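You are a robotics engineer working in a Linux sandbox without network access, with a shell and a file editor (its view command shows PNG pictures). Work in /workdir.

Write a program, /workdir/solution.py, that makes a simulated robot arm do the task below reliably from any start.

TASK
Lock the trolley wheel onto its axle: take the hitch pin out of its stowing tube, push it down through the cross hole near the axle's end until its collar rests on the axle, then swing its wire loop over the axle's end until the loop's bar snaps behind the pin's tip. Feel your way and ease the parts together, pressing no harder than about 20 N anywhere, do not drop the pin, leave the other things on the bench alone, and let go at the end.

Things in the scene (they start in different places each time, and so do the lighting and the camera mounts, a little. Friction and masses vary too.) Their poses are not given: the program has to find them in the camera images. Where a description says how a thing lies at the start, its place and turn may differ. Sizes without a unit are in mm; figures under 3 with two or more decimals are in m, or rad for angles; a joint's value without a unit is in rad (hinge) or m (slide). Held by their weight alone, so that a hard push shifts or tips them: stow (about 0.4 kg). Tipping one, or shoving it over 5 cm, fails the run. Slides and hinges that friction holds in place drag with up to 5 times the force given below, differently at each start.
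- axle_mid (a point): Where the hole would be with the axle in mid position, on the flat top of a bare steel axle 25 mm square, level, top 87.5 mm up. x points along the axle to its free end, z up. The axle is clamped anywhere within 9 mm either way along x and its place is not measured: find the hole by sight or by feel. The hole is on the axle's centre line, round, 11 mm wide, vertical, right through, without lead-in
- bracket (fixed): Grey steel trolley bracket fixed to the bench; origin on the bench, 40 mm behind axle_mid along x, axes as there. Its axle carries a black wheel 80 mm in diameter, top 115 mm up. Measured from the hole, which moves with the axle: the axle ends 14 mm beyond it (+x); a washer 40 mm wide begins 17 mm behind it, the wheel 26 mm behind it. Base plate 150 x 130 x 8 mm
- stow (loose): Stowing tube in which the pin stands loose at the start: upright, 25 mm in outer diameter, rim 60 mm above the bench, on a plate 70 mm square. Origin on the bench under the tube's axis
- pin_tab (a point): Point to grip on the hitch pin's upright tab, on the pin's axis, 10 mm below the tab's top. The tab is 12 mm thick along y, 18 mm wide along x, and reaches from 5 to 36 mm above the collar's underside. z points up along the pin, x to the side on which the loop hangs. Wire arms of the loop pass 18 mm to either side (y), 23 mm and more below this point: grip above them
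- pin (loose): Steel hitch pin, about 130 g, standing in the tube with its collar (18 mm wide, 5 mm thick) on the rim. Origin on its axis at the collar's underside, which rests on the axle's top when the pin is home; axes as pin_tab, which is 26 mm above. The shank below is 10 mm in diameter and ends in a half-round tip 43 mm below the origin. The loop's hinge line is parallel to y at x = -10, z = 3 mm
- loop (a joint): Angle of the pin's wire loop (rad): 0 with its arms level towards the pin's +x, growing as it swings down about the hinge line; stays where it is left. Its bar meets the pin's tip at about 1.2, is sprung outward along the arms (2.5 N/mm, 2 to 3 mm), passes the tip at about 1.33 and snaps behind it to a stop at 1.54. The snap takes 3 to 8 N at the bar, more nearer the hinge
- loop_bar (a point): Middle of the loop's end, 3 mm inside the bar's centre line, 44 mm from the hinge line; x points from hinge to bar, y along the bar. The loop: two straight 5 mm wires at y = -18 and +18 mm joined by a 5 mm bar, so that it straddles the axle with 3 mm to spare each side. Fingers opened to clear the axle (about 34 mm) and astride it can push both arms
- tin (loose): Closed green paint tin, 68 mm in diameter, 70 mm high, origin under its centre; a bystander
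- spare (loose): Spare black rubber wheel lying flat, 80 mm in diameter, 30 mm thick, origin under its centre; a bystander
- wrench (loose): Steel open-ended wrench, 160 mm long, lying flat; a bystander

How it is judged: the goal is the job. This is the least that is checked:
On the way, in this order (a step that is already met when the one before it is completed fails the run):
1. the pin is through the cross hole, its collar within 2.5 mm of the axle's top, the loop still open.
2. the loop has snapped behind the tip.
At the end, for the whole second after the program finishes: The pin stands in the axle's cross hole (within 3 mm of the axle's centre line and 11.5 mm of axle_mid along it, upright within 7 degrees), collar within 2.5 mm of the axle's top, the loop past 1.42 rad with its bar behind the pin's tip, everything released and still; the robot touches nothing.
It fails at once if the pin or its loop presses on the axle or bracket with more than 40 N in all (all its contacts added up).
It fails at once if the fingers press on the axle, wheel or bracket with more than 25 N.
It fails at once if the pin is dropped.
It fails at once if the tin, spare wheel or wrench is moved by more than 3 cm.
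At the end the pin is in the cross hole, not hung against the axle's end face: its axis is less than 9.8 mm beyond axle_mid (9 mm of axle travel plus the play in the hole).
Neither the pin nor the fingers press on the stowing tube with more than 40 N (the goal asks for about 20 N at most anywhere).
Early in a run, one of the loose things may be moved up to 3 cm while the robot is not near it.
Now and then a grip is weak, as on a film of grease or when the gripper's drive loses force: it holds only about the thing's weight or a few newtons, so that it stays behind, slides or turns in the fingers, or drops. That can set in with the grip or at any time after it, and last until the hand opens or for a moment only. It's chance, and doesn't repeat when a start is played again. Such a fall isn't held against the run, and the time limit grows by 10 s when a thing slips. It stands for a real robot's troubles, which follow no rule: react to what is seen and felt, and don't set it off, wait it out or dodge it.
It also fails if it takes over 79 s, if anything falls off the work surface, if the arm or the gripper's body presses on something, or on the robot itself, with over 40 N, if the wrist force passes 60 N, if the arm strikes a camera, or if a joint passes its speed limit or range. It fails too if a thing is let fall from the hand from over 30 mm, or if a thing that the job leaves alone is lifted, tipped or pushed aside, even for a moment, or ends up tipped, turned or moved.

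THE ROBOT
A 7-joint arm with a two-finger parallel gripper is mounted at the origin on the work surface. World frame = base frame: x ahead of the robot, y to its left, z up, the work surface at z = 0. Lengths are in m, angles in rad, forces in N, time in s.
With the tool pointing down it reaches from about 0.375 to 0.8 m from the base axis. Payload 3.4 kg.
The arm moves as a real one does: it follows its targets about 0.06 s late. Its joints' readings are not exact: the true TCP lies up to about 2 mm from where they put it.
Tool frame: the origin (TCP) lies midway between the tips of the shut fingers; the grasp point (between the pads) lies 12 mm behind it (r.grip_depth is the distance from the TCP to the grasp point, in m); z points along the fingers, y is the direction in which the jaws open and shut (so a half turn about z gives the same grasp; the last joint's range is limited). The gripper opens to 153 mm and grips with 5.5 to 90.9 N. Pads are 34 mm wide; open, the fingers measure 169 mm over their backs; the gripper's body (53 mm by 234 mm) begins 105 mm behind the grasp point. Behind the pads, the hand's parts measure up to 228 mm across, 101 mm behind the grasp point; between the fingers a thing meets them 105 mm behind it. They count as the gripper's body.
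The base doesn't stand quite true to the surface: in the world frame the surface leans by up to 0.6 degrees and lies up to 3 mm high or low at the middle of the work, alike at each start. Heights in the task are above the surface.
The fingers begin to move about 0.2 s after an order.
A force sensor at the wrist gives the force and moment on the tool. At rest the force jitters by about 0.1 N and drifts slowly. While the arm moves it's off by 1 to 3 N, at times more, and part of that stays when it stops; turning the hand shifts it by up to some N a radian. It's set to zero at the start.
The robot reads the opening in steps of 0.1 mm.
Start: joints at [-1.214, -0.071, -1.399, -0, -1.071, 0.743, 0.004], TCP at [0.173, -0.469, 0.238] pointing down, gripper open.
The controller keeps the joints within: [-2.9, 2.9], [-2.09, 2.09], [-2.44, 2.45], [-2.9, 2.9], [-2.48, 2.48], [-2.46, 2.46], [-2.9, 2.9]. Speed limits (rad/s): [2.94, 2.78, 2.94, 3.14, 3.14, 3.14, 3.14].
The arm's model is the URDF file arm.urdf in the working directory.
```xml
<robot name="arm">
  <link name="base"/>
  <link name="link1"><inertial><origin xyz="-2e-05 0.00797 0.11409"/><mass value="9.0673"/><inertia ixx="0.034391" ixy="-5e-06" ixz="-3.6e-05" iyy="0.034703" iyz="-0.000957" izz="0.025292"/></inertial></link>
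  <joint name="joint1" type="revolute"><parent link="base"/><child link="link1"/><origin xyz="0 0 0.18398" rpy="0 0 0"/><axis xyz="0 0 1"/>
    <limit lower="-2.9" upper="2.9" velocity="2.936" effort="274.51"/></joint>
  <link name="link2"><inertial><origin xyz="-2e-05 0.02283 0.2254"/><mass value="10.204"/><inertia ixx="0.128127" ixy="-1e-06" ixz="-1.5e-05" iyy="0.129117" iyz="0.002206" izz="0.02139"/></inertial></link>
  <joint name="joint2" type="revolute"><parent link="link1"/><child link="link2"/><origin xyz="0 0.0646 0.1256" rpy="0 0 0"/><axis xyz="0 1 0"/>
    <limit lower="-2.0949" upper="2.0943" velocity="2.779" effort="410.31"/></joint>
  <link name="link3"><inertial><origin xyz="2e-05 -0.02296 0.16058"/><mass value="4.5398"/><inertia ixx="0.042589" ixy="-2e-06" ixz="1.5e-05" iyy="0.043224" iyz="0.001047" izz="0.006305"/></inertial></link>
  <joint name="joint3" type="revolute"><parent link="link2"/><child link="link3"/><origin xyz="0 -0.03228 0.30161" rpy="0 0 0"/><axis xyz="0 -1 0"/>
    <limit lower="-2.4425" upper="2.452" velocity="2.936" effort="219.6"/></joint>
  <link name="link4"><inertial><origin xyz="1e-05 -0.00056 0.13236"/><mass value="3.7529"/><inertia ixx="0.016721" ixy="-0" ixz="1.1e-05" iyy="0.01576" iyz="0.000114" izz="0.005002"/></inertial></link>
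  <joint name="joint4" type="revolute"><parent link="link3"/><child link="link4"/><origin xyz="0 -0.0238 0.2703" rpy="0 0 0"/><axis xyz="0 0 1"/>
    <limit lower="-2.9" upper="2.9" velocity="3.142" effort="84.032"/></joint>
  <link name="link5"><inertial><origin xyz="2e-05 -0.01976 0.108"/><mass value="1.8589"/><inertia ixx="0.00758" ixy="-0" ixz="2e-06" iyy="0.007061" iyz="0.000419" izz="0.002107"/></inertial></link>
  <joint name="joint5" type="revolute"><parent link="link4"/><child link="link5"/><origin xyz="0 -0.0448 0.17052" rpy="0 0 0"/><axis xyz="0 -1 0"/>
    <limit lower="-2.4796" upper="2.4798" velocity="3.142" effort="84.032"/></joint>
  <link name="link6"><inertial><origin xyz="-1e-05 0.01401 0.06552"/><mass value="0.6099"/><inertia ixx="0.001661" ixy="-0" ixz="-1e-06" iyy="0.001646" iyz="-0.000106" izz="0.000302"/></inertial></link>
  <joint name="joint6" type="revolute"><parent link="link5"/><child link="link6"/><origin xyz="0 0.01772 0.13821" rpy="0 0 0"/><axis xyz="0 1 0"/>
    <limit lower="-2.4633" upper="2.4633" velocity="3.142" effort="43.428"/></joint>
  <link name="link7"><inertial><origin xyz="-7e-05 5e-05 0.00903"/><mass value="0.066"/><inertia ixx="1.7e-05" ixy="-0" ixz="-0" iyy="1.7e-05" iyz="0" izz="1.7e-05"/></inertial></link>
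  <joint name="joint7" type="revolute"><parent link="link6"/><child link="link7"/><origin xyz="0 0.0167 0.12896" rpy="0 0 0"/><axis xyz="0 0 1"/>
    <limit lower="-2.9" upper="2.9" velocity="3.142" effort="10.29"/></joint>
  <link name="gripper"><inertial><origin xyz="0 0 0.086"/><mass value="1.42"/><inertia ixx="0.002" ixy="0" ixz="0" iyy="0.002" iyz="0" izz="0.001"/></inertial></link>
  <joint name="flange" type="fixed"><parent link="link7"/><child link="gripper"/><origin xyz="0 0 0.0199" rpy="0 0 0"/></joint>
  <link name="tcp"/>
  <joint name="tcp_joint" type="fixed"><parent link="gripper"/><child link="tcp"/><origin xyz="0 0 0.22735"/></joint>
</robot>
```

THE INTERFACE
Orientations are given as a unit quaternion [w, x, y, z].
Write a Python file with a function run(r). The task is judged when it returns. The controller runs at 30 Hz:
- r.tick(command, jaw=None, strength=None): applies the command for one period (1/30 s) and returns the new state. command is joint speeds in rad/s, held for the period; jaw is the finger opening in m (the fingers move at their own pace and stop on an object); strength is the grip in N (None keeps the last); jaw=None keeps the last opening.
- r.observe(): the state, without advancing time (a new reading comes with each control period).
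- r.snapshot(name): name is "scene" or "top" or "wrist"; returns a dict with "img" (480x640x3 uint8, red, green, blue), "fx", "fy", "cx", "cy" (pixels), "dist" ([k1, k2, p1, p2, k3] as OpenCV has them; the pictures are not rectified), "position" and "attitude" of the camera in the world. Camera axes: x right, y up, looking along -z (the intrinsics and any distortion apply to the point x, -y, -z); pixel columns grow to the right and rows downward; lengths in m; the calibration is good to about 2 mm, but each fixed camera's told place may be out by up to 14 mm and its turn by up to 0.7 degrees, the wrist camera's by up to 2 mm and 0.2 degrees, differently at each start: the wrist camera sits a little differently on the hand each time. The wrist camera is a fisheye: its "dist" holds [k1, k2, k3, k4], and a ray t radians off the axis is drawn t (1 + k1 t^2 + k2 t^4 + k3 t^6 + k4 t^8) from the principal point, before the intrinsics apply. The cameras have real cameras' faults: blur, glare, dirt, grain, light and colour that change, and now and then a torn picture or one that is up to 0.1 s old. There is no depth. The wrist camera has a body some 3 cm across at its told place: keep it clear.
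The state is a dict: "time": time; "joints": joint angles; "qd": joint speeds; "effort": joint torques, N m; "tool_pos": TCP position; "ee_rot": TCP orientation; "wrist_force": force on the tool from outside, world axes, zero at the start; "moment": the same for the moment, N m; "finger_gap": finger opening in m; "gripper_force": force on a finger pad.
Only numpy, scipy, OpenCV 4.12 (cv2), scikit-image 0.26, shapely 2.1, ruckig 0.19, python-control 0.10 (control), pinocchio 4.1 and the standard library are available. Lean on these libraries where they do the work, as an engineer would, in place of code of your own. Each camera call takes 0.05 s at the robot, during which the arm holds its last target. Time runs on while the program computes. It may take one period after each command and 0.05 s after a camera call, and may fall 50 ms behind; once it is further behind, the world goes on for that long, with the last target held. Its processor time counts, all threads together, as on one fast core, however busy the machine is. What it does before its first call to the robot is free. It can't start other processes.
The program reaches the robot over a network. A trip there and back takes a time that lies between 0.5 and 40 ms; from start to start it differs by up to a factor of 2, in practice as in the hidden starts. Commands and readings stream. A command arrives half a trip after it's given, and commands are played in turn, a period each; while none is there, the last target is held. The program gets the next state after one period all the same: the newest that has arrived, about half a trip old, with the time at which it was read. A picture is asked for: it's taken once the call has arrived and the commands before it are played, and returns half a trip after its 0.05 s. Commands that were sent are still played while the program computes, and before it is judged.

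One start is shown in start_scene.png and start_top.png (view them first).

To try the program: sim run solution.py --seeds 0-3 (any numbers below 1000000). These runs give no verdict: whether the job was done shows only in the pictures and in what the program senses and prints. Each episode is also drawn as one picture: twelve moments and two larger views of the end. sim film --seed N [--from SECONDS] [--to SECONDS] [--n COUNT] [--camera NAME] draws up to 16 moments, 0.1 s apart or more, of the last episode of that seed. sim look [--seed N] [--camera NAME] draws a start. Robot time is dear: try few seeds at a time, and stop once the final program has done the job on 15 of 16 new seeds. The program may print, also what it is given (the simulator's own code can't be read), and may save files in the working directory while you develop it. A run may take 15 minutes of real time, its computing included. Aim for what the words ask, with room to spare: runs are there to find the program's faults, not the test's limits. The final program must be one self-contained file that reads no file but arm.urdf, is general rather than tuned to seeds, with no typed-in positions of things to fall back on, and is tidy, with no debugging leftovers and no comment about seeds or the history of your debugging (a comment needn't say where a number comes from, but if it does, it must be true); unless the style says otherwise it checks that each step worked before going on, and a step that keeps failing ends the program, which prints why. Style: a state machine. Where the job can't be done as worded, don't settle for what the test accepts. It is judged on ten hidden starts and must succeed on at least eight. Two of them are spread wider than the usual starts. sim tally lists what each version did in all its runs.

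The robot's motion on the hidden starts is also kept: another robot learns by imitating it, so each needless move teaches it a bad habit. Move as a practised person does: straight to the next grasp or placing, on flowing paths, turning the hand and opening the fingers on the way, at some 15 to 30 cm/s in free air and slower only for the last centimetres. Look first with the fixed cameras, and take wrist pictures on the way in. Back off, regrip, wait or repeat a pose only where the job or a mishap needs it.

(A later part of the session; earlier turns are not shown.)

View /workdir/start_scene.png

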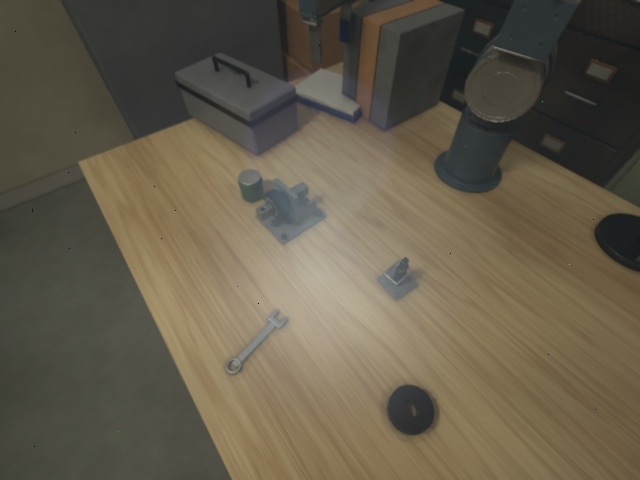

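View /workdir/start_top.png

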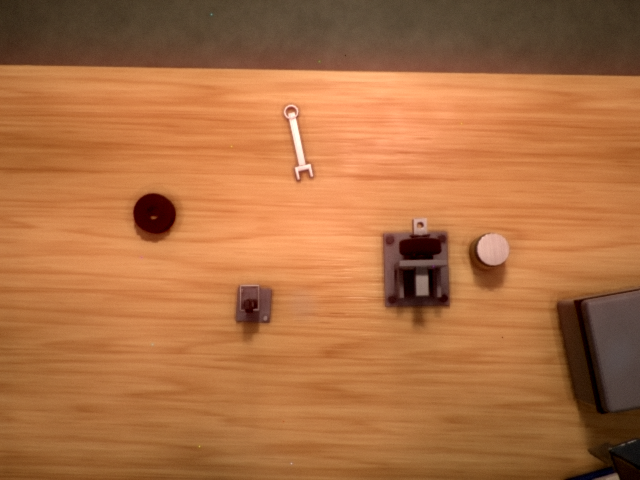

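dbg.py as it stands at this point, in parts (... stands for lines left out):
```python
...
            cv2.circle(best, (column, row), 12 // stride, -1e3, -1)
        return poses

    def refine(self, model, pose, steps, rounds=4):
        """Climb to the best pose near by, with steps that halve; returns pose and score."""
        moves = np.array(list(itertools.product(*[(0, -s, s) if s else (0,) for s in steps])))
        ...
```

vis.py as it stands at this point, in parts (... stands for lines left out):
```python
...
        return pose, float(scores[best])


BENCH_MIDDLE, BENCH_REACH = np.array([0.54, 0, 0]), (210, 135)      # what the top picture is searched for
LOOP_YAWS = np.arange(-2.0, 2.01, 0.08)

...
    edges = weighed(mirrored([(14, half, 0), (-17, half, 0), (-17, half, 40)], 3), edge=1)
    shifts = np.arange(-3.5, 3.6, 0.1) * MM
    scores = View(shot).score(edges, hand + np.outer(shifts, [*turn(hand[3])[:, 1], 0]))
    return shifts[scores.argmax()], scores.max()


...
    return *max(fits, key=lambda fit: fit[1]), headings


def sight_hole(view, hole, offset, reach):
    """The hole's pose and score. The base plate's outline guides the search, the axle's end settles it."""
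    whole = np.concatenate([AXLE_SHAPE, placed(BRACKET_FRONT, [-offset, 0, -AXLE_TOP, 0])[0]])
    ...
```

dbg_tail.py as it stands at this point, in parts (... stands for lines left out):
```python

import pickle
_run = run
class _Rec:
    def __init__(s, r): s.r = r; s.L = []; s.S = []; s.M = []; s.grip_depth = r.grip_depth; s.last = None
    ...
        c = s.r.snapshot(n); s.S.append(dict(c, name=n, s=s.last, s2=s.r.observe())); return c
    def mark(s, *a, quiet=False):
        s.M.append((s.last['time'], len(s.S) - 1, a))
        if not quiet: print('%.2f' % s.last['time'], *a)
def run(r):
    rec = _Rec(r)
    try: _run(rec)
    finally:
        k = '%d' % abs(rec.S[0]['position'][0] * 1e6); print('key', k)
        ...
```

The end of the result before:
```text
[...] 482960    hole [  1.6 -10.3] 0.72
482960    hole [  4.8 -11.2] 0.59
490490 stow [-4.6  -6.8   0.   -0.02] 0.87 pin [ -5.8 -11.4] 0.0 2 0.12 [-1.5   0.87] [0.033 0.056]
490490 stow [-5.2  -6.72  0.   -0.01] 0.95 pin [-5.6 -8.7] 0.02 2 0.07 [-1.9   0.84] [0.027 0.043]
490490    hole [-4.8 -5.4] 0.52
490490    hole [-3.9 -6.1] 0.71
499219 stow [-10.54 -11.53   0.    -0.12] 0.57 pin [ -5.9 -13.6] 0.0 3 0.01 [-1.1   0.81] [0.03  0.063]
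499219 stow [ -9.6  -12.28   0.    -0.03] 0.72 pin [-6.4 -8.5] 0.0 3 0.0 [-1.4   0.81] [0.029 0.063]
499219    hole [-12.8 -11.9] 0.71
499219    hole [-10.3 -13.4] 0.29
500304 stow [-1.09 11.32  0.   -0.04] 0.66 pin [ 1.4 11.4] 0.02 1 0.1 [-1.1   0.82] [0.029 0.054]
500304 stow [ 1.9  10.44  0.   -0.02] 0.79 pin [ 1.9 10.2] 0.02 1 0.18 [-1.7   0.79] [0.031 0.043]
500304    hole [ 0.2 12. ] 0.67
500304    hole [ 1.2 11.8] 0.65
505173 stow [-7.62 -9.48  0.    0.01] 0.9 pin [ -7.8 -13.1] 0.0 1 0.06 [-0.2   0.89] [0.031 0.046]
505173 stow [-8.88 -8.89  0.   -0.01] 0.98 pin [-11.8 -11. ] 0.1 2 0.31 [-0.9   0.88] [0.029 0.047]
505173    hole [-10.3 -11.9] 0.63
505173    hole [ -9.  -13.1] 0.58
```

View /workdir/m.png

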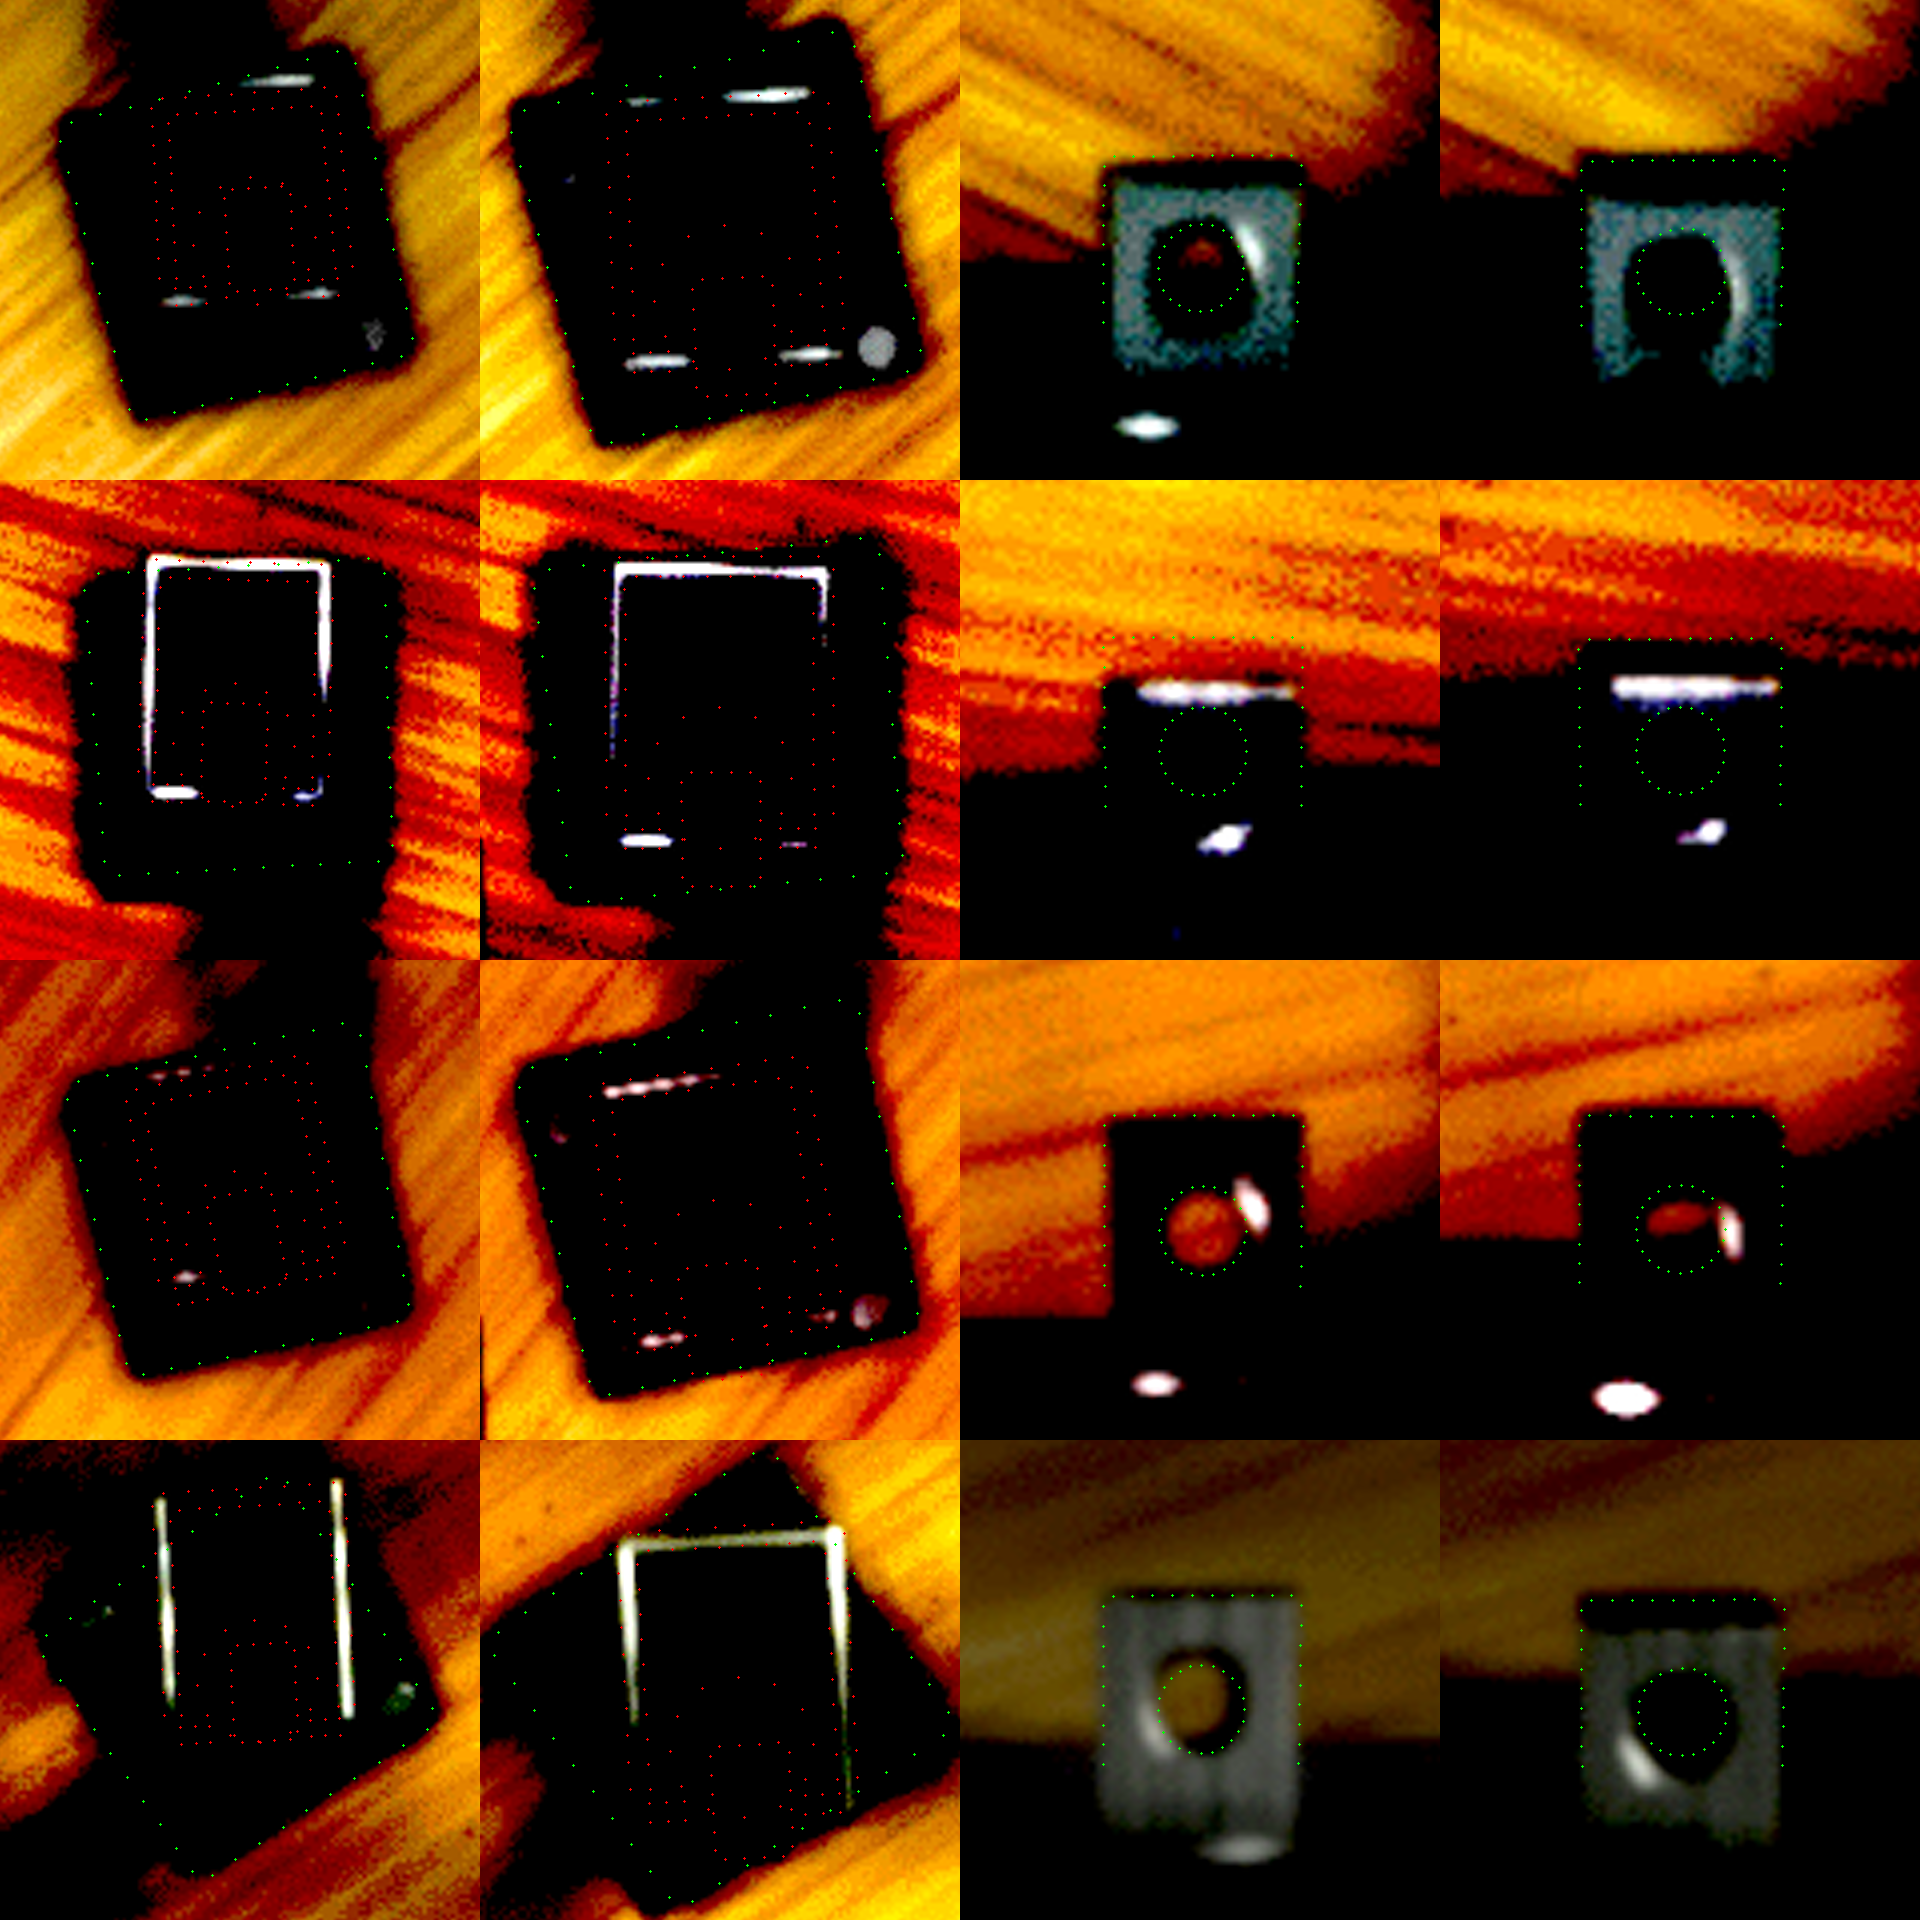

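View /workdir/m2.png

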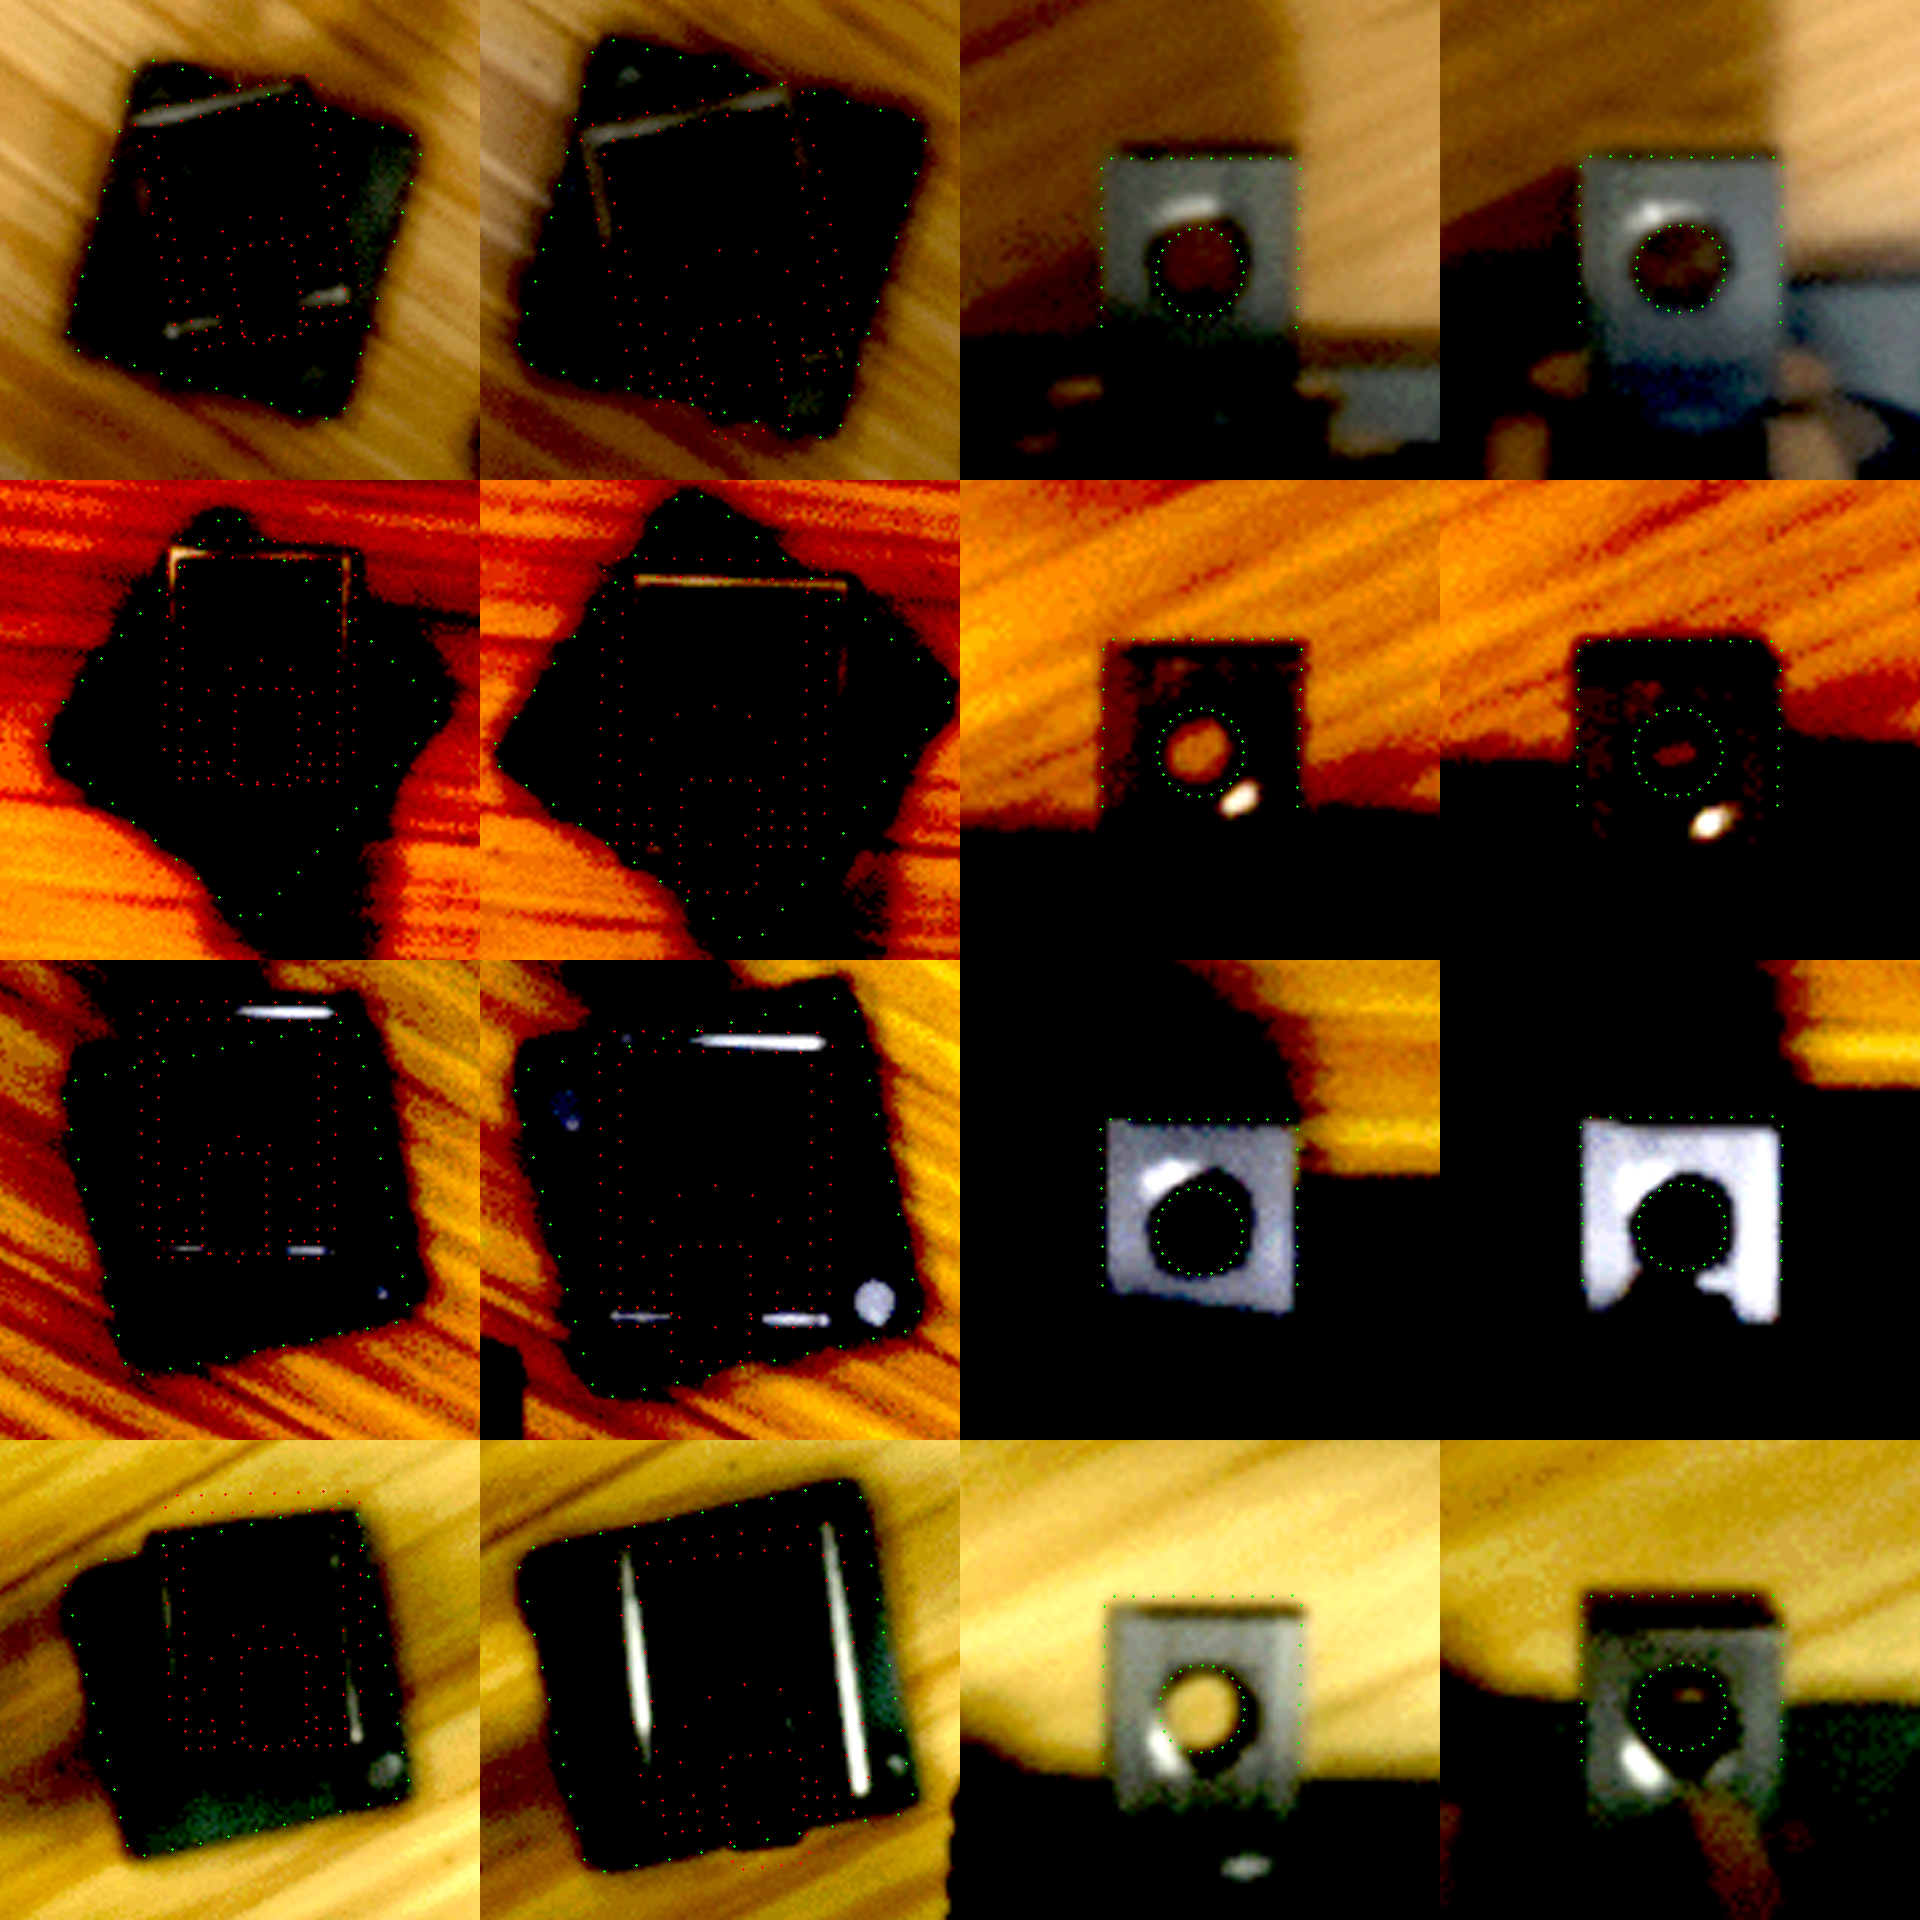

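```bash
cd /workdir; python - <<'E'
s=open('vis.py').read()
a=s.index('    def refine(');b=s.index('BENCH_MIDDLE, BENCH_REACH =')
s=s[:a]+'''    def refine(self, model, pose, steps, rounds=3, leash=np.inf, span=0):
        """The best pose near by, and its score: `span` steps around are tried, then it climbs with
        halving steps. Straying from the given pose by `leash` costs 0.1 of score."""
        def best_of(poses):
            scores = self.score(model, poses)
            best = np.argmax(scores - 0.1 * (((poses - start)[:, :2] / leash) ** 2).sum(1))
            return best, poses[best], float(scores[best])

        start, around = pose, range(-span, span + 1)
        _, pose, score = best_of(start + np.array(list(itertools.product(around, around, [0], [0]))) * steps)
        moves = np.array(list(itertools.product(*[(0, -s, s) if s else (0,) for s in steps])))
        for _ in range(5 * rounds):
            best, pose, score = best_of(pose + moves)
            if best == 0:
                moves, rounds = moves / 2, rounds - 1
                if not rounds:
                    break
        return pose, score


'''+s[b:]
a=s.index('    fits = []\n');b=s.index('def sight_hole')
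s=s[:a]+'''    fits = [steel.refine(pin, np.r_[place[:3], LOOP_YAWS[yaw]], (MM, MM, 0, 0.03), rounds=2, leash=4 * MM, span=4)
            for pin in PINS[max(droop - 1, 0):droop + 2]]
    return *max(fits, key=lambda fit: fit[1]), headings


'''+s[b:]
s=s.replace("return shifts[scores.argmax()], scores.max()","return shifts[scores.argmax()]")
open('vis.py','w').write(s)
E
cat > ctl.py <<'E'


# ---------------------------------------------------------------- motion

SPEED, TURN_RATE = 0.30, 1.2    # cruising in free air, m/s and rad/s
JOINT_SPEED = 2.3               # rad/s, well under every joint's limit
TIP_LEVER = 0.284               # from the force sensor to the tip of the held pin


def progress(t, duration, ramp):
    """Share of a stroke done at time t: it speeds up and slows down smoothly, each over `ramp`."""
    def covered(u):
        return u - ramp / 2 if u > ramp else (u - ramp / np.pi * np.sin(np.pi * u / ramp)) / 2
    if t < duration / 2:
        return covered(t) / (duration - ramp)
    return 1 - covered(duration - t) / (duration - ramp)


class Arm:
    """Moves the hand by overlapping strokes, so that corners and corrections blend into one path.

    A pose is (x, y, z, yaw, tilt). The hand points down, its camera on the side that yaw points to,
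    and tilt leans its top to that side."""

    def __init__(self, robot):
        self.robot = robot
        self.model = pinocchio.buildModelFromUrdf("arm.urdf")
        self.data, self.tcp = self.model.createData(), self.model.getFrameId("tcp")
        self.state = robot.observe()
        self.joints = np.array(self.state["joints"])
        self.pose = np.r_[self.hand(), 0]
        self.goal = self.pose.copy()
        self.strokes, self.clock = [], 0.0
        self.jaw = self.strength = None
        self.readings, self.zero = deque([np.zeros(6)], maxlen=4), np.zeros(6)

    def hand(self, state=None):
        """The measured (x, y, z, yaw)."""
        state = state or self.state
        axes = rotation(state["ee_rot"])
        return np.array([*state["tool_pos"], np.arctan2(-axes[1, 0], -axes[0, 0])])

    @property
    def gap(self):
        return self.state["finger_gap"]

    def tare(self):
        self.zero = np.mean(self.readings, axis=0)

    def force(self):
        return (self.readings[-1] - self.zero)[:3]

    def side_force(self):
        """The level force on the pin's tip, from the moment, which is the steadier reading."""
        moment = (self.readings[-1] - self.zero)[3:]
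        return np.array([-moment[1], moment[0]]) / TIP_LEVER

    def aim(self, goal, least=0.0, ramp=0.6, bow=0):
        """Add a stroke to `goal` that takes at least `least` seconds and bulges by `bow` halfway."""
        travel = goal - self.goal
        cruise = max(np.linalg.norm(travel[:3]) / SPEED, abs(travel[3]) / TURN_RATE)
        duration = max(least, cruise + ramp if cruise > ramp else 2 * np.sqrt(cruise * ramp), DT)
        self.strokes.append((self.clock, duration, min(ramp, duration / 2), travel, bow))
        self.goal = np.array(goal, float)

    def travel(self, goal, hump=0.0):
        """A stroke that curves around the robot's base and rises by `hump` halfway."""
        middle = (goal + self.goal)[:2] / 2
        outward = max(0.0, min(0.43, np.linalg.norm(goal[:2])) / np.linalg.norm(middle) - 1)
        self.aim(goal, bow=np.array([*middle * outward, hump, 0, 0]))

    def halt(self):
        self.strokes, self.goal = [], self.pose.copy()

    def time_left(self):
        return max((start + duration - self.clock for start, duration, *_ in self.strokes), default=0.0)

    def step(self, shift=0):
        """One control period, with `shift` added to the strokes under way."""
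        self.clock += DT
        self.goal = self.goal + shift
        self.strokes = [s for s in self.strokes if self.clock < s[0] + s[1]]
        self.pose = self.goal.copy()
        for start, duration, ramp, travel, bow in self.strokes:
            done = progress(self.clock - start, duration, ramp)
            self.pose += (done - 1) * travel + 4 * done * (1 - done) * bow
        speeds = (self.solve(self.pose) - self.joints) / DT
        speeds /= max(1, np.abs(speeds).max() / JOINT_SPEED)
        self.joints = self.joints + speeds * DT
        self.state = self.robot.tick(speeds, self.jaw, self.strength)
        self.readings.append(np.r_[self.state["wrist_force"], self.state["moment"]])

    def solve(self, pose):
        """The nearest joint angles for a pose."""
        axes = Rotation.from_euler("ZY", pose[3:]).as_matrix() * [-1, 1, -1]
        q = self.joints.copy()
        for _ in range(3):
            jac = pinocchio.computeFrameJacobian(self.model, self.data, q, self.tcp, pinocchio.LOCAL_WORLD_ALIGNED)
            now = pinocchio.updateFramePlacement(self.model, self.data, self.tcp)
            error = np.r_[pose[:3] - now.translation, pinocchio.log3(axes @ now.rotation.T)]
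            q += jac.T @ np.linalg.solve(jac @ jac.T + 1e-4 * np.eye(6), error)
        return np.clip(q, self.model.lowerPositionLimit + 0.05, self.model.upperPositionLimit - 0.05)

    def run(self, seconds, until=lambda: False):
        """Go on for a while; True if `until` cut it short."""
        for _ in range(round(seconds / DT)):
            self.step()
            if until():
                return True
        return False


def beside(pose, x=0.0, y=0.0, z=0.0, tilt=0.0):
    """The hand pose at (x, y, z) in the frame of a part's pose."""
    return np.array([*pose[:3] + turn(pose[3]) @ [x, y, z], pose[3], tilt])


# ---------------------------------------------------------------- the job

FIRM, LIGHT = 40.0, 12.0                        # grips, N
LOOK_GAP, CLOSE_GAP, ASTRIDE_GAP = 0.074, 0.036, 0.031
TIP_HEIGHT = GRIP_HEIGHT + SHANK                # fingertips above the held pin's tip
CARRY_HEIGHT = 0.2                              # the pin's tip clears the bracket
PRESS = 6.0                                     # the force with which the pin is eased down, N
CREEP = 9 * MM                                  # speed at which contact is sought, per second
TRIES = 4


class GiveUp(Exception):
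    pass


class Job:
    """Each state is a method that does one step, checks it, and returns the next state."""

    def __init__(self, robot):
        self.robot, self.arm = robot, Arm(robot)
        self.failures = Counter()
        self.stow = self.pin = self.headings = None     # poses are (x, y, z, yaw)
        self.stow_from_top = self.hole_from_top = self.hole = self.axle_offset = None
        self.camera_side = 0.0                          # sideways error of the wrist camera
        self.hole_doubtful = False

    def run(self):
        state = self.survey
        try:
            while state:
                self.note(state.__name__)
                state = state()
            self.note("done: the loop has snapped behind the pin's tip")
        except GiveUp as reason:
            self.arm.halt()
            self.note(f"giving up: {reason}")

    def note(self, text):
        print(f"{self.arm.state['time']:5.1f} s  {text}")

    def retry(self, state, reason):
        self.note(reason)
        self.failures[reason] += 1
        if self.failures[reason] >= TRIES:
            raise GiveUp(f"{reason}, {TRIES} times")
        return state

    def wrist_picture(self):
        shot = self.robot.snapshot("wrist")
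        return shot, self.arm.hand(self.robot.observe())

    def pin_gone(self):
        return self.arm.gap < TAB - 3 * MM

    def depth(self):
        """How far the held pin's tip is below the axle's top."""
        return AXLE_TOP + TIP_HEIGHT - self.arm.pose[2]

    def ease_down(self, speed, drift=(0, 0), give=0.5):
        """One period of lowering the pin, slower as it meets force, yielding to side force over `give`."""
        side = self.arm.side_force()
        side *= max(0.0, 1 - give / (np.linalg.norm(side) + 1e-9))
        sideways = np.clip(1.5 * MM * side, -8 * MM, 8 * MM) + drift
        load = self.arm.force()[2] / PRESS
        down = max(CREEP * (1 - load), -2 * CREEP) + (speed - CREEP) * np.clip(1.5 - 2 * load, 0, 1)
        self.arm.step(np.array([*sideways, -down, 0, 0]) * DT)

    # ---- states

    def survey(self):
        """Find the bracket, its hole, the stow and the loop's heading with the fixed cameras."""
        top = View(self.robot.snapshot("top"))
        bracket, self.axle_offset, bracket_score = find_bracket(top)
        self.stow, self.headings, stow_score = find_stow(top, View(self.robot.snapshot("scene")), bracket)
        DBG('top', bracket, self.axle_offset, bracket_score, self.stow, stow_score, LOOP_YAWS[self.headings.max(0).argmax()])
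        if bracket_score < 0.38 or stow_score < 0.25:
            self.arm.run(0.3)
            return self.retry(self.survey, "the bracket or the stow is not seen")
        self.stow_from_top, self.hole_from_top = self.stow, hole_of(bracket, self.axle_offset)
        self.pin = np.array([*self.stow[:2], RIM, LOOP_YAWS[self.headings.max(0).argmax()]])
        return self.reach

    def reach(self):
        """Fly to the pin, correcting the path by a wrist picture on the way in."""
        arm = self.arm
        arm.jaw = LOOK_GAP
        arm.travel(beside(self.pin, z=0.115), hump=0.03)
        arm.run(arm.time_left() - 0.3)
        self.look_at_pin(*self.wrist_picture(), reach=80)
        return self.line_up

    def look_at_pin(self, shot, hand, reach):
        stow, score = sight_stow(wrist_view(shot, hand, self.arm.gap), self.stow, reach)
        DBG('stow', stow, score)
        if score < 0.4:
            return False
        self.stow = stow
        steel = wrist_view(shot, hand, self.arm.gap, BLUE_ONLY)
        self.pin, sc, self.headings = sight_pin(steel, stow + [0, 0, RIM, 0], self.headings)
        DBG('pin', self.pin, sc, int(self.headings.max(1).argmax()))
        return True

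    def line_up(self):
        """Sink toward the tab and take the close picture that the grip goes by."""
        arm, expected = self.arm, self.pin
        arm.jaw = LOOK_GAP
        arm.aim(beside(self.pin, z=0.078), least=0.65)
        arm.run(arm.time_left() - 0.07)
        shot, hand = self.wrist_picture()
        if not self.look_at_pin(shot, hand, reach=60):
            return self.retry(self.line_up, "the wrist camera does not see the stow")
        if np.linalg.norm((self.pin - expected)[:2]) > 15 * MM or abs(self.pin[3] - expected[3]) > 0.4:
            return self.retry(self.line_up, "the pin is not where it was last seen")
        arm.step()
        self.camera_side = finger_offset(shot, hand, arm.gap)
        DBG('side', self.camera_side)
        return self.grip

    def grip(self):
        arm = self.arm
        goal = beside(self.pin, y=-self.camera_side, z=GRIP_HEIGHT)
        arm.tare()
        arm.jaw = CLOSE_GAP
        arm.aim(np.r_[goal[:2], arm.goal[2], goal[3:]], least=0.5)
        arm.aim(goal, least=0.95)
        if arm.run(arm.time_left() - 0.15, until=lambda: arm.force()[2] > 8):
            arm.halt()
            return self.retry(self.line_up, "the fingers struck something above the tab")
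        if not self.close_on_tab():
            self.open_hand()
            return self.retry(self.line_up, "the fingers have no firm hold on the tab")
        return self.lift

    def close_on_tab(self):
        arm = self.arm
        arm.jaw, arm.strength = 0.0, FIRM
        arm.run(1.2, until=lambda: arm.state["gripper_force"] > 0.8 * FIRM and arm.gap < TAB + 1.5 * MM)
        arm.run(2 * DT)
        DBG('grip', arm.gap, arm.state["gripper_force"], arm.force())
        return abs(arm.gap - TAB) < 1.5 * MM and arm.state["gripper_force"] > 0.5 * FIRM

    def open_hand(self, gap=CLOSE_GAP):
        self.arm.jaw = gap
        self.arm.run(1.0, until=lambda: self.arm.gap > gap - 8 * MM)

    def lift(self):
        """Draw the pin straight up until it is out of the tube."""
        arm = self.arm
        arm.aim(np.r_[arm.goal[:2], CARRY_HEIGHT, arm.goal[3:]], least=1.1)
        arm.run(1.1, until=lambda: arm.pose[2] > RIM + TIP_HEIGHT + 12 * MM)
        if self.pin_gone():
            return self.retry(self.line_up, "the pin stayed behind in its tube")
        # The top camera's error is much the same at the axle as it has turned out to be at the stow.
        self.hole = self.hole_from_top + [*(self.stow - self.stow_from_top)[:2], 0, 0]
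        return self.carry

    def carry(self):
        """Come in over the wheel, from where the wrist camera looks straight down the hole."""
        arm, expected = self.arm, self.hole
        arm.travel(beside(self.hole, x=-0.048, z=CARRY_HEIGHT - AXLE_TOP))
        if arm.run(arm.time_left() + 0.1, until=self.pin_gone):
            return self.recover
        shot, hand = self.wrist_picture()
        view = wrist_view(shot, hand, arm.gap)
        DBG('held', *[np.round(np.r_[turn(-hand[3]) @ (p - hand)[:3] * 1e3, p[3] - hand[3], s], 2) for p, s in [max((View(shot).refine(l, hand - [0, 0, GRIP_HEIGHT, 0], (MM, MM, 0, .02), span=2) for l in LOOPS[int(self.headings.max(1).argmax()):][:1]), key=lambda f: f[1])]])
        held = itertools.product((-15 * MM, 41 * MM), (-22 * MM, 22 * MM), (-36 * MM, -8 * MM))
        view.hide(np.array(list(held)) @ turn(hand[3]).T + hand[:3])
        self.hole, score = sight_hole(view, self.hole, self.axle_offset, reach=56)
        DBG('hole', self.hole, score, (self.hole - expected)[:2] * 1e3)
        self.hole_doubtful = score < 0.45
        if np.linalg.norm((self.hole - expected)[:2]) > (5 * MM if self.hole_doubtful else 10 * MM):
            return self.retry(self.carry, "the hole is not where it was expected")
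        return self.lower

    def lower(self):
        """Arc down off the wheel until the tip hangs just above the hole."""
        arm = self.arm
        goal = beside(self.hole, x=DBG.dx, y=DBG.dy - self.camera_side, z=TIP_HEIGHT + 7 * MM)
        arm.tare()
        arm.aim(np.r_[goal[:2], arm.goal[2], goal[3:]], least=0.75)
        arm.aim(goal, least=1.2)
        if arm.run(arm.time_left() - 0.15, until=lambda: self.pin_gone() or arm.force()[2] > 7):
            arm.halt()
            return self.recover if self.pin_gone() else self.enter
        for _ in range(8):
            arm.step([0, 0, -CREEP * DT, 0, 0])
        arm.tare()
        self.aimed = goal
        return self.enter

    def enter(self):
        """Let the round tip slide into the hole."""
        depths = deque(maxlen=18)
        while self.depth() < 9 * MM:
            self.ease_down(CREEP)
            depths.append(self.depth())
            if self.pin_gone():
                return self.recover
            if len(depths) == depths.maxlen and depths[-1] - depths[0] < 0.4 * MM:
                return self.retry(self.search, "the tip stands on the axle")
        return self.prove if self.hole_doubtful else self.push_home

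    def search(self):
        """Slide the tip along a widening spiral until it dips."""
        pitch, speed = 3.5 * MM, 9 * MM
        self.hole_doubtful = True
        angle, spot, top = 0.0, np.zeros(2), self.depth()
        while np.linalg.norm(spot) < 9 * MM:
            angle += speed * DT / (pitch / (2 * np.pi) * np.hypot(1, angle))
            move = pitch * angle / (2 * np.pi) * np.array([np.cos(angle), np.sin(angle)]) - spot
            spot = spot + move
            self.ease_down(CREEP, move / DT, give=3.5)
            top = min(top, self.depth())
            if self.pin_gone():
                return self.recover
            if self.depth() > top + 1.0 * MM:
                return self.enter
        return self.retry(self.back_off, "the hole is not found by feel")

    def prove(self):
        """Make sure that there is a wall on both sides of the shank, along the axle and across it."""
        arm = self.arm
        middle = arm.goal.copy()
        for way in ((1, 1), (-1, -1)):
            way = turn(self.hole[3])[:2, :2] @ way / np.sqrt(2)
            arm.aim(middle + [*way * 3.5 * MM, 0, 0, 0], least=0.6)
            felt = arm.run(0.8, until=lambda: arm.side_force() @ way < -1.5)
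            DBG('prove', arm.side_force(), (arm.pose - middle)[:2] * 1e3)
            arm.halt()
        arm.aim(middle, least=0.3)
        return self.push_home

    def back_off(self):
        arm = self.arm
        arm.aim(np.r_[arm.goal[:2], CARRY_HEIGHT, arm.goal[3:]], least=0.9)
        arm.run(0.6)
        return self.carry

    def push_home(self):
        """Push until the collar rests on the axle. The light grip lets the tab slide before anything is forced."""
        arm = self.arm
        arm.strength = LIGHT
        pressed = 0
        for _ in range(round(8 / DT)):
            self.ease_down(np.interp(self.depth(), np.array([8, 14, 32, 39]) * MM, [CREEP, 35 * MM, 35 * MM, CREEP]))
            pressed = pressed + 1 if arm.force()[2] > 0.6 * PRESS else 0
            if self.pin_gone() or pressed >= 4 or self.depth() > SHANK + 7 * MM:
                break
        DBG('seat', self.depth(), pressed, (turn(-self.hole[3]) @ (arm.pose - self.aimed)[:3] * 1e3)[:2])
        if self.pin_gone() or abs(self.depth() - SHANK) > 4 * MM:
            return self.retry(self.regrip, "the collar is not felt where it should be")
        self.hole = np.array([*arm.pose[:2], AXLE_TOP, self.hole[3]])
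        return self.swing

    def regrip(self):
        """Let the pin settle in the hole and take its tab anew, a little above where it belongs."""
        arm = self.arm
        self.open_hand()
        arm.aim(np.r_[arm.goal[:2], AXLE_TOP + GRIP_HEIGHT + 2 * MM, arm.goal[3:]], least=0.7)
        arm.run(arm.time_left())
        arm.tare()
        if not self.close_on_tab():
            if self.pin_gone():
                raise GiveUp("the pin has slipped out of the fingers and is not in the hole")
            return self.retry(self.regrip, "the fingers have no firm hold on the tab")
        return self.push_home

    def recover(self):
        raise GiveUp("the pin has slipped out of the fingers")

    def on_loop(self, angle):
        """The hand pose in which the fingers' near corners push the loop's arms at this angle.
        The hand leans with the loop, so that only those corners touch."""
        tilt = 0.17 * max(angle, 0)
        arm_length = np.interp(angle, [-0.25, 0.5], [29 * MM, 37 * MM])
        along, across = np.array([np.cos(angle), -np.sin(angle)]), np.array([np.sin(angle), np.cos(angle)])
        x, z = HINGE + arm_length * along + WIRE * across + PAD * np.array([np.cos(tilt), -np.sin(tilt)])
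        return beside(self.hole, x=x, z=z, tilt=tilt)

    def swing(self):
        """With the fingers astride the axle, carry the loop round, through the snap and against its stop."""
        arm = self.arm
        self.open_hand(ASTRIDE_GAP)
        angle = -0.25
        arm.aim(self.on_loop(angle), least=0.65)
        arm.run(arm.time_left() - 0.3)
        peak, trough, snapped, push = 0.0, 0.0, False, 0.0
        while angle < 1.8:
            angle += DT * np.interp(angle, [-0.25, 0.1, 0.8, 1.15], [0.5, 1.4, 1.4, 0.35])
            arm.step(self.on_loop(angle) - arm.goal)
            if angle < 0:
                arm.tare()
            push = arm.force() @ turn(self.hole[3])[:, 0]
            DBG('t', round(angle, 3), push, arm.force(), arm.side_force() @ turn(self.hole[3])[:2, 0], quiet=True)
            if np.linalg.norm(arm.force()) > 17:
                break
            if snapped or angle > 1.6:
                trough = min(trough, push)
                if push > trough + 3.5:
                    break
            elif angle > 1.15:
                peak, trough = max(peak, push), push
                snapped = push < peak - 2 and angle > 1.3
        DBG('swing', angle, snapped, peak, trough, push)
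        if angle > 1.45 and push > trough + 3.5:
            return self.leave
        return self.retry(self.unwind, "the loop is not felt at its stop")

    def unwind(self):
        arm = self.arm
        start = self.on_loop(-0.25)
        arm.aim(np.r_[start[:2], arm.goal[2], start[3:]], least=0.8)
        arm.run(0.4)
        arm.aim(start, least=0.8)
        arm.run(arm.time_left())
        return self.swing

    def leave(self):
        """Draw the fingers off the loop, out and up."""
        arm = self.arm
        arm.aim(arm.goal + [*turn(self.hole[3]) @ [0.03, 0, 0], 0, 0], least=0.6)
        arm.run(0.15)
        arm.aim(arm.goal + [*turn(self.hole[3]) @ [0.01, 0, 0.09], 0, 0], least=0.9)
        arm.run(arm.time_left())


def run(r):
    Job(r).run()
E
python - <<'E'
s=open('dbg_tail.py').read()
s=s.replace("    rec = _Rec(r)\n","    global DBG\n    rec = _Rec(r)\n    def DBG(*a, **k): rec.mark(*a, **k)\n    DBG.dx, DBG.dy = ERR\n    np.set_printoptions(precision=4, suppress=True, legacy='1.25')\n").replace("import pickle","import pickle\nERR = (0, 0)")
s=s.replace("print('%.2f' % s.last['time'], *a)","print('        ', *[round(x, 4) if isinstance(x, float) else x for x in a])")
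s=s.replace("    try: _run(rec)","    try: _run(rec); rec.snapshot('wrist'); rec.snapshot('scene')")
open('dbg_tail.py','w').write(s)
E
cat vis.py ctl.py dbg_tail.py > dbg.py; sim run dbg.py --seeds 1-4
```

```text
seed 1: ran (17.72 s)
  peaks (forces smoothed over 0.04 s; joint_speed as a share of its limit): {'wrist_N': 9.45, 'joint_speed': 0.53}
  printed:
      0.0 s  survey
             top [ 0.48   -0.0804  0.      0.445 ] 0.0815 0.7 [0.624  0.1978 0.     1.12  ] 0.6342 -0.72
      0.0 s  reach
             stow [0.6348 0.1825 0.     1.1275] 0.8749
             pin [ 0.6343  0.182   0.06   -0.795 ] 0.0685 6
      3.1 s  line_up
             stow [0.6345 0.1829 0.     1.12  ] 0.879
             pin [ 0.6335  0.1839  0.06   -0.675 ] 0.1004 5
             side 0.0
      3.8 s  grip
             grip 0.0118 39.9487 [-0.2756  0.3942  0.1898]
      5.0 s  lift
      5.6 s  carry
             held [  2.56   0.72 -14.5    0.02   0.02]
             hole [ 0.5632 -0.0631  0.0875  0.445 ] 0.6363 [-0.9208 -2.9219]
      7.2 s  lower
      8.6 s  enter
     10.2 s  push_home
             seat 0.0434 4 [-0.1136  0.0822]
     11.9 s  swing
             swing 1.6203 True 4.4417 0.2945 4.2904
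     15.3 s  leave
     16.3 s  done: the loop has snapped behind the pin's tip
    key 463473
seed 2: ran (16.62 s)
  peaks (forces smoothed over 0.04 s; joint_speed as a share of its limit): {'wrist_N': 12.11, 'joint_speed': 0.22}
  printed:
      0.0 s  survey
             top [ 0.5108  0.2302  0.     -0.4116] 0.0845 0.6347 [ 0.4486 -0.1947  0.      1.25  ] 0.54752123 -0.48
      0.0 s  reach
             stow [ 0.4347 -0.193   0.      1.2425] 0.8708
             pin [ 0.4342 -0.193   0.06   -0.37  ] 0.2011 3
      1.7 s  line_up
             stow [ 0.4347 -0.1934  0.      1.235 ] 0.8808
             pin [ 0.4347 -0.1934  0.06   -0.4   ] 0.2732 3
             side -0.0016
      2.4 s  grip
             grip 0.0118 40.0004 [ 0.4428 -0.0038 -0.5665]
      3.6 s  lift
      4.2 s  carry
             held [ -1.8   -0.24 -14.5   -0.03   0.34]
             hole [ 0.5727  0.1933  0.0875 -0.4116] 0.4678 [-1.6577 -4.3962]
      6.3 s  lower
      7.7 s  enter
      9.2 s  push_home
             seat 0.0421 4 [ 0.8581 -0.3906]
     10.8 s  swing
             swing 1.6203 True 2.8221 -0.453 3.291
     14.2 s  leave
     15.2 s  done: the loop has snapped behind the pin's tip
    key 482006
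seed 3: ran (17.43 s, 0.05 s of it while the program computed)
  peaks (forces smoothed over 0.04 s; joint_speed as a share of its limit): {'wrist_N': 9.7, 'joint_speed': 0.48}
  printed:
      0.0 s  survey
             top [ 0.4676 -0.2081  0.      0.085 ] 0.0905 0.6948 [0.531  0.0797 0.     0.8   ] 0.5199807 -0.8
      0.0 s  reach
             stow [0.528  0.0908 0.     0.825 ] 0.7638
             pin [ 0.528   0.0913  0.06   -0.815 ] 0.3797 3
      2.6 s  line_up
             stow [0.528  0.0908 0.     0.825 ] 0.8618
             pin [ 0.5285  0.0898  0.06   -0.815 ] 0.4619 3
             side -0.0018
      3.4 s  grip
             grip 0.0118 39.8686 [ 0.0067 -0.0105 -0.0934]
      4.6 s  lift
      5.1 s  carry
             held [ -1.31  -0.64 -14.5   -0.03   0.53]
             hole [ 0.5566 -0.1902  0.0875  0.085 ] 0.6297 [ 1.7879 -0.7303]
      6.8 s  lower
      8.2 s  enter
      9.7 s  push_home
             seat 0.0441 4 [-0.1134 -0.2479]
     11.5 s  swing
             swing 1.667 True 3.7819 -0.6296 3.0893
     15.0 s  leave
     16.0 s  done: the loop has snapped behind the pin's tip
    key 494100
seed 4: ran (16.62 s)
  peaks (forces smoothed over 0.04 s; joint_speed as a share of its limit): {'wrist_N': 10.65, 'joint_speed': 0.28}
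  printed:
      0.0 s  survey
             top [ 0.6182  0.1574  0.     -0.4266] 0.0915 0.6383 [ 0.456  -0.1405  0.      1.34  ] 0.5415 -0.32
      0.0 s  reach
             stow [ 0.4652 -0.1446  0.      1.34  ] 0.8322
             pin [ 0.4652 -0.1441  0.06   -0.305 ] 0.4397 4
      1.9 s  line_up
             stow [ 0.4656 -0.1446  0.      1.3325] 0.8544
             pin [ 0.4656 -0.1441  0.06   -0.32  ] 0.4329 4
             side -0.0016
      2.6 s  grip
             grip 0.0118 39.9122 [-0.1181  0.2635 -0.4572]
      3.8 s  lift
      4.3 s  carry
             held [ -0.56   0.02 -14.5   -0.04   0.35]
             hole [ 0.7111  0.1204  0.0875 -0.4266] 0.5884 [0.0851 4.9424]
      6.2 s  lower
      7.5 s  enter
      9.2 s  push_home
             seat 0.0416 4 [ 1.7013 -0.5992]
     10.7 s  swing
             swing 1.667 True 4.5082 -0.4223 3.9637
     14.2 s  leave
     15.2 s  done: the loop has snapped behind the pin's tip
    key 466169
seed 1 drawn, picture: /workdir/pics/film_41_1.png
seed 2 drawn, picture: /workdir/pics/film_41_2.png
seed 3 drawn, picture: /workdir/pics/film_41_3.png
seed 4 drawn, picture: /workdir/pics/film_41_4.png
4 run
```

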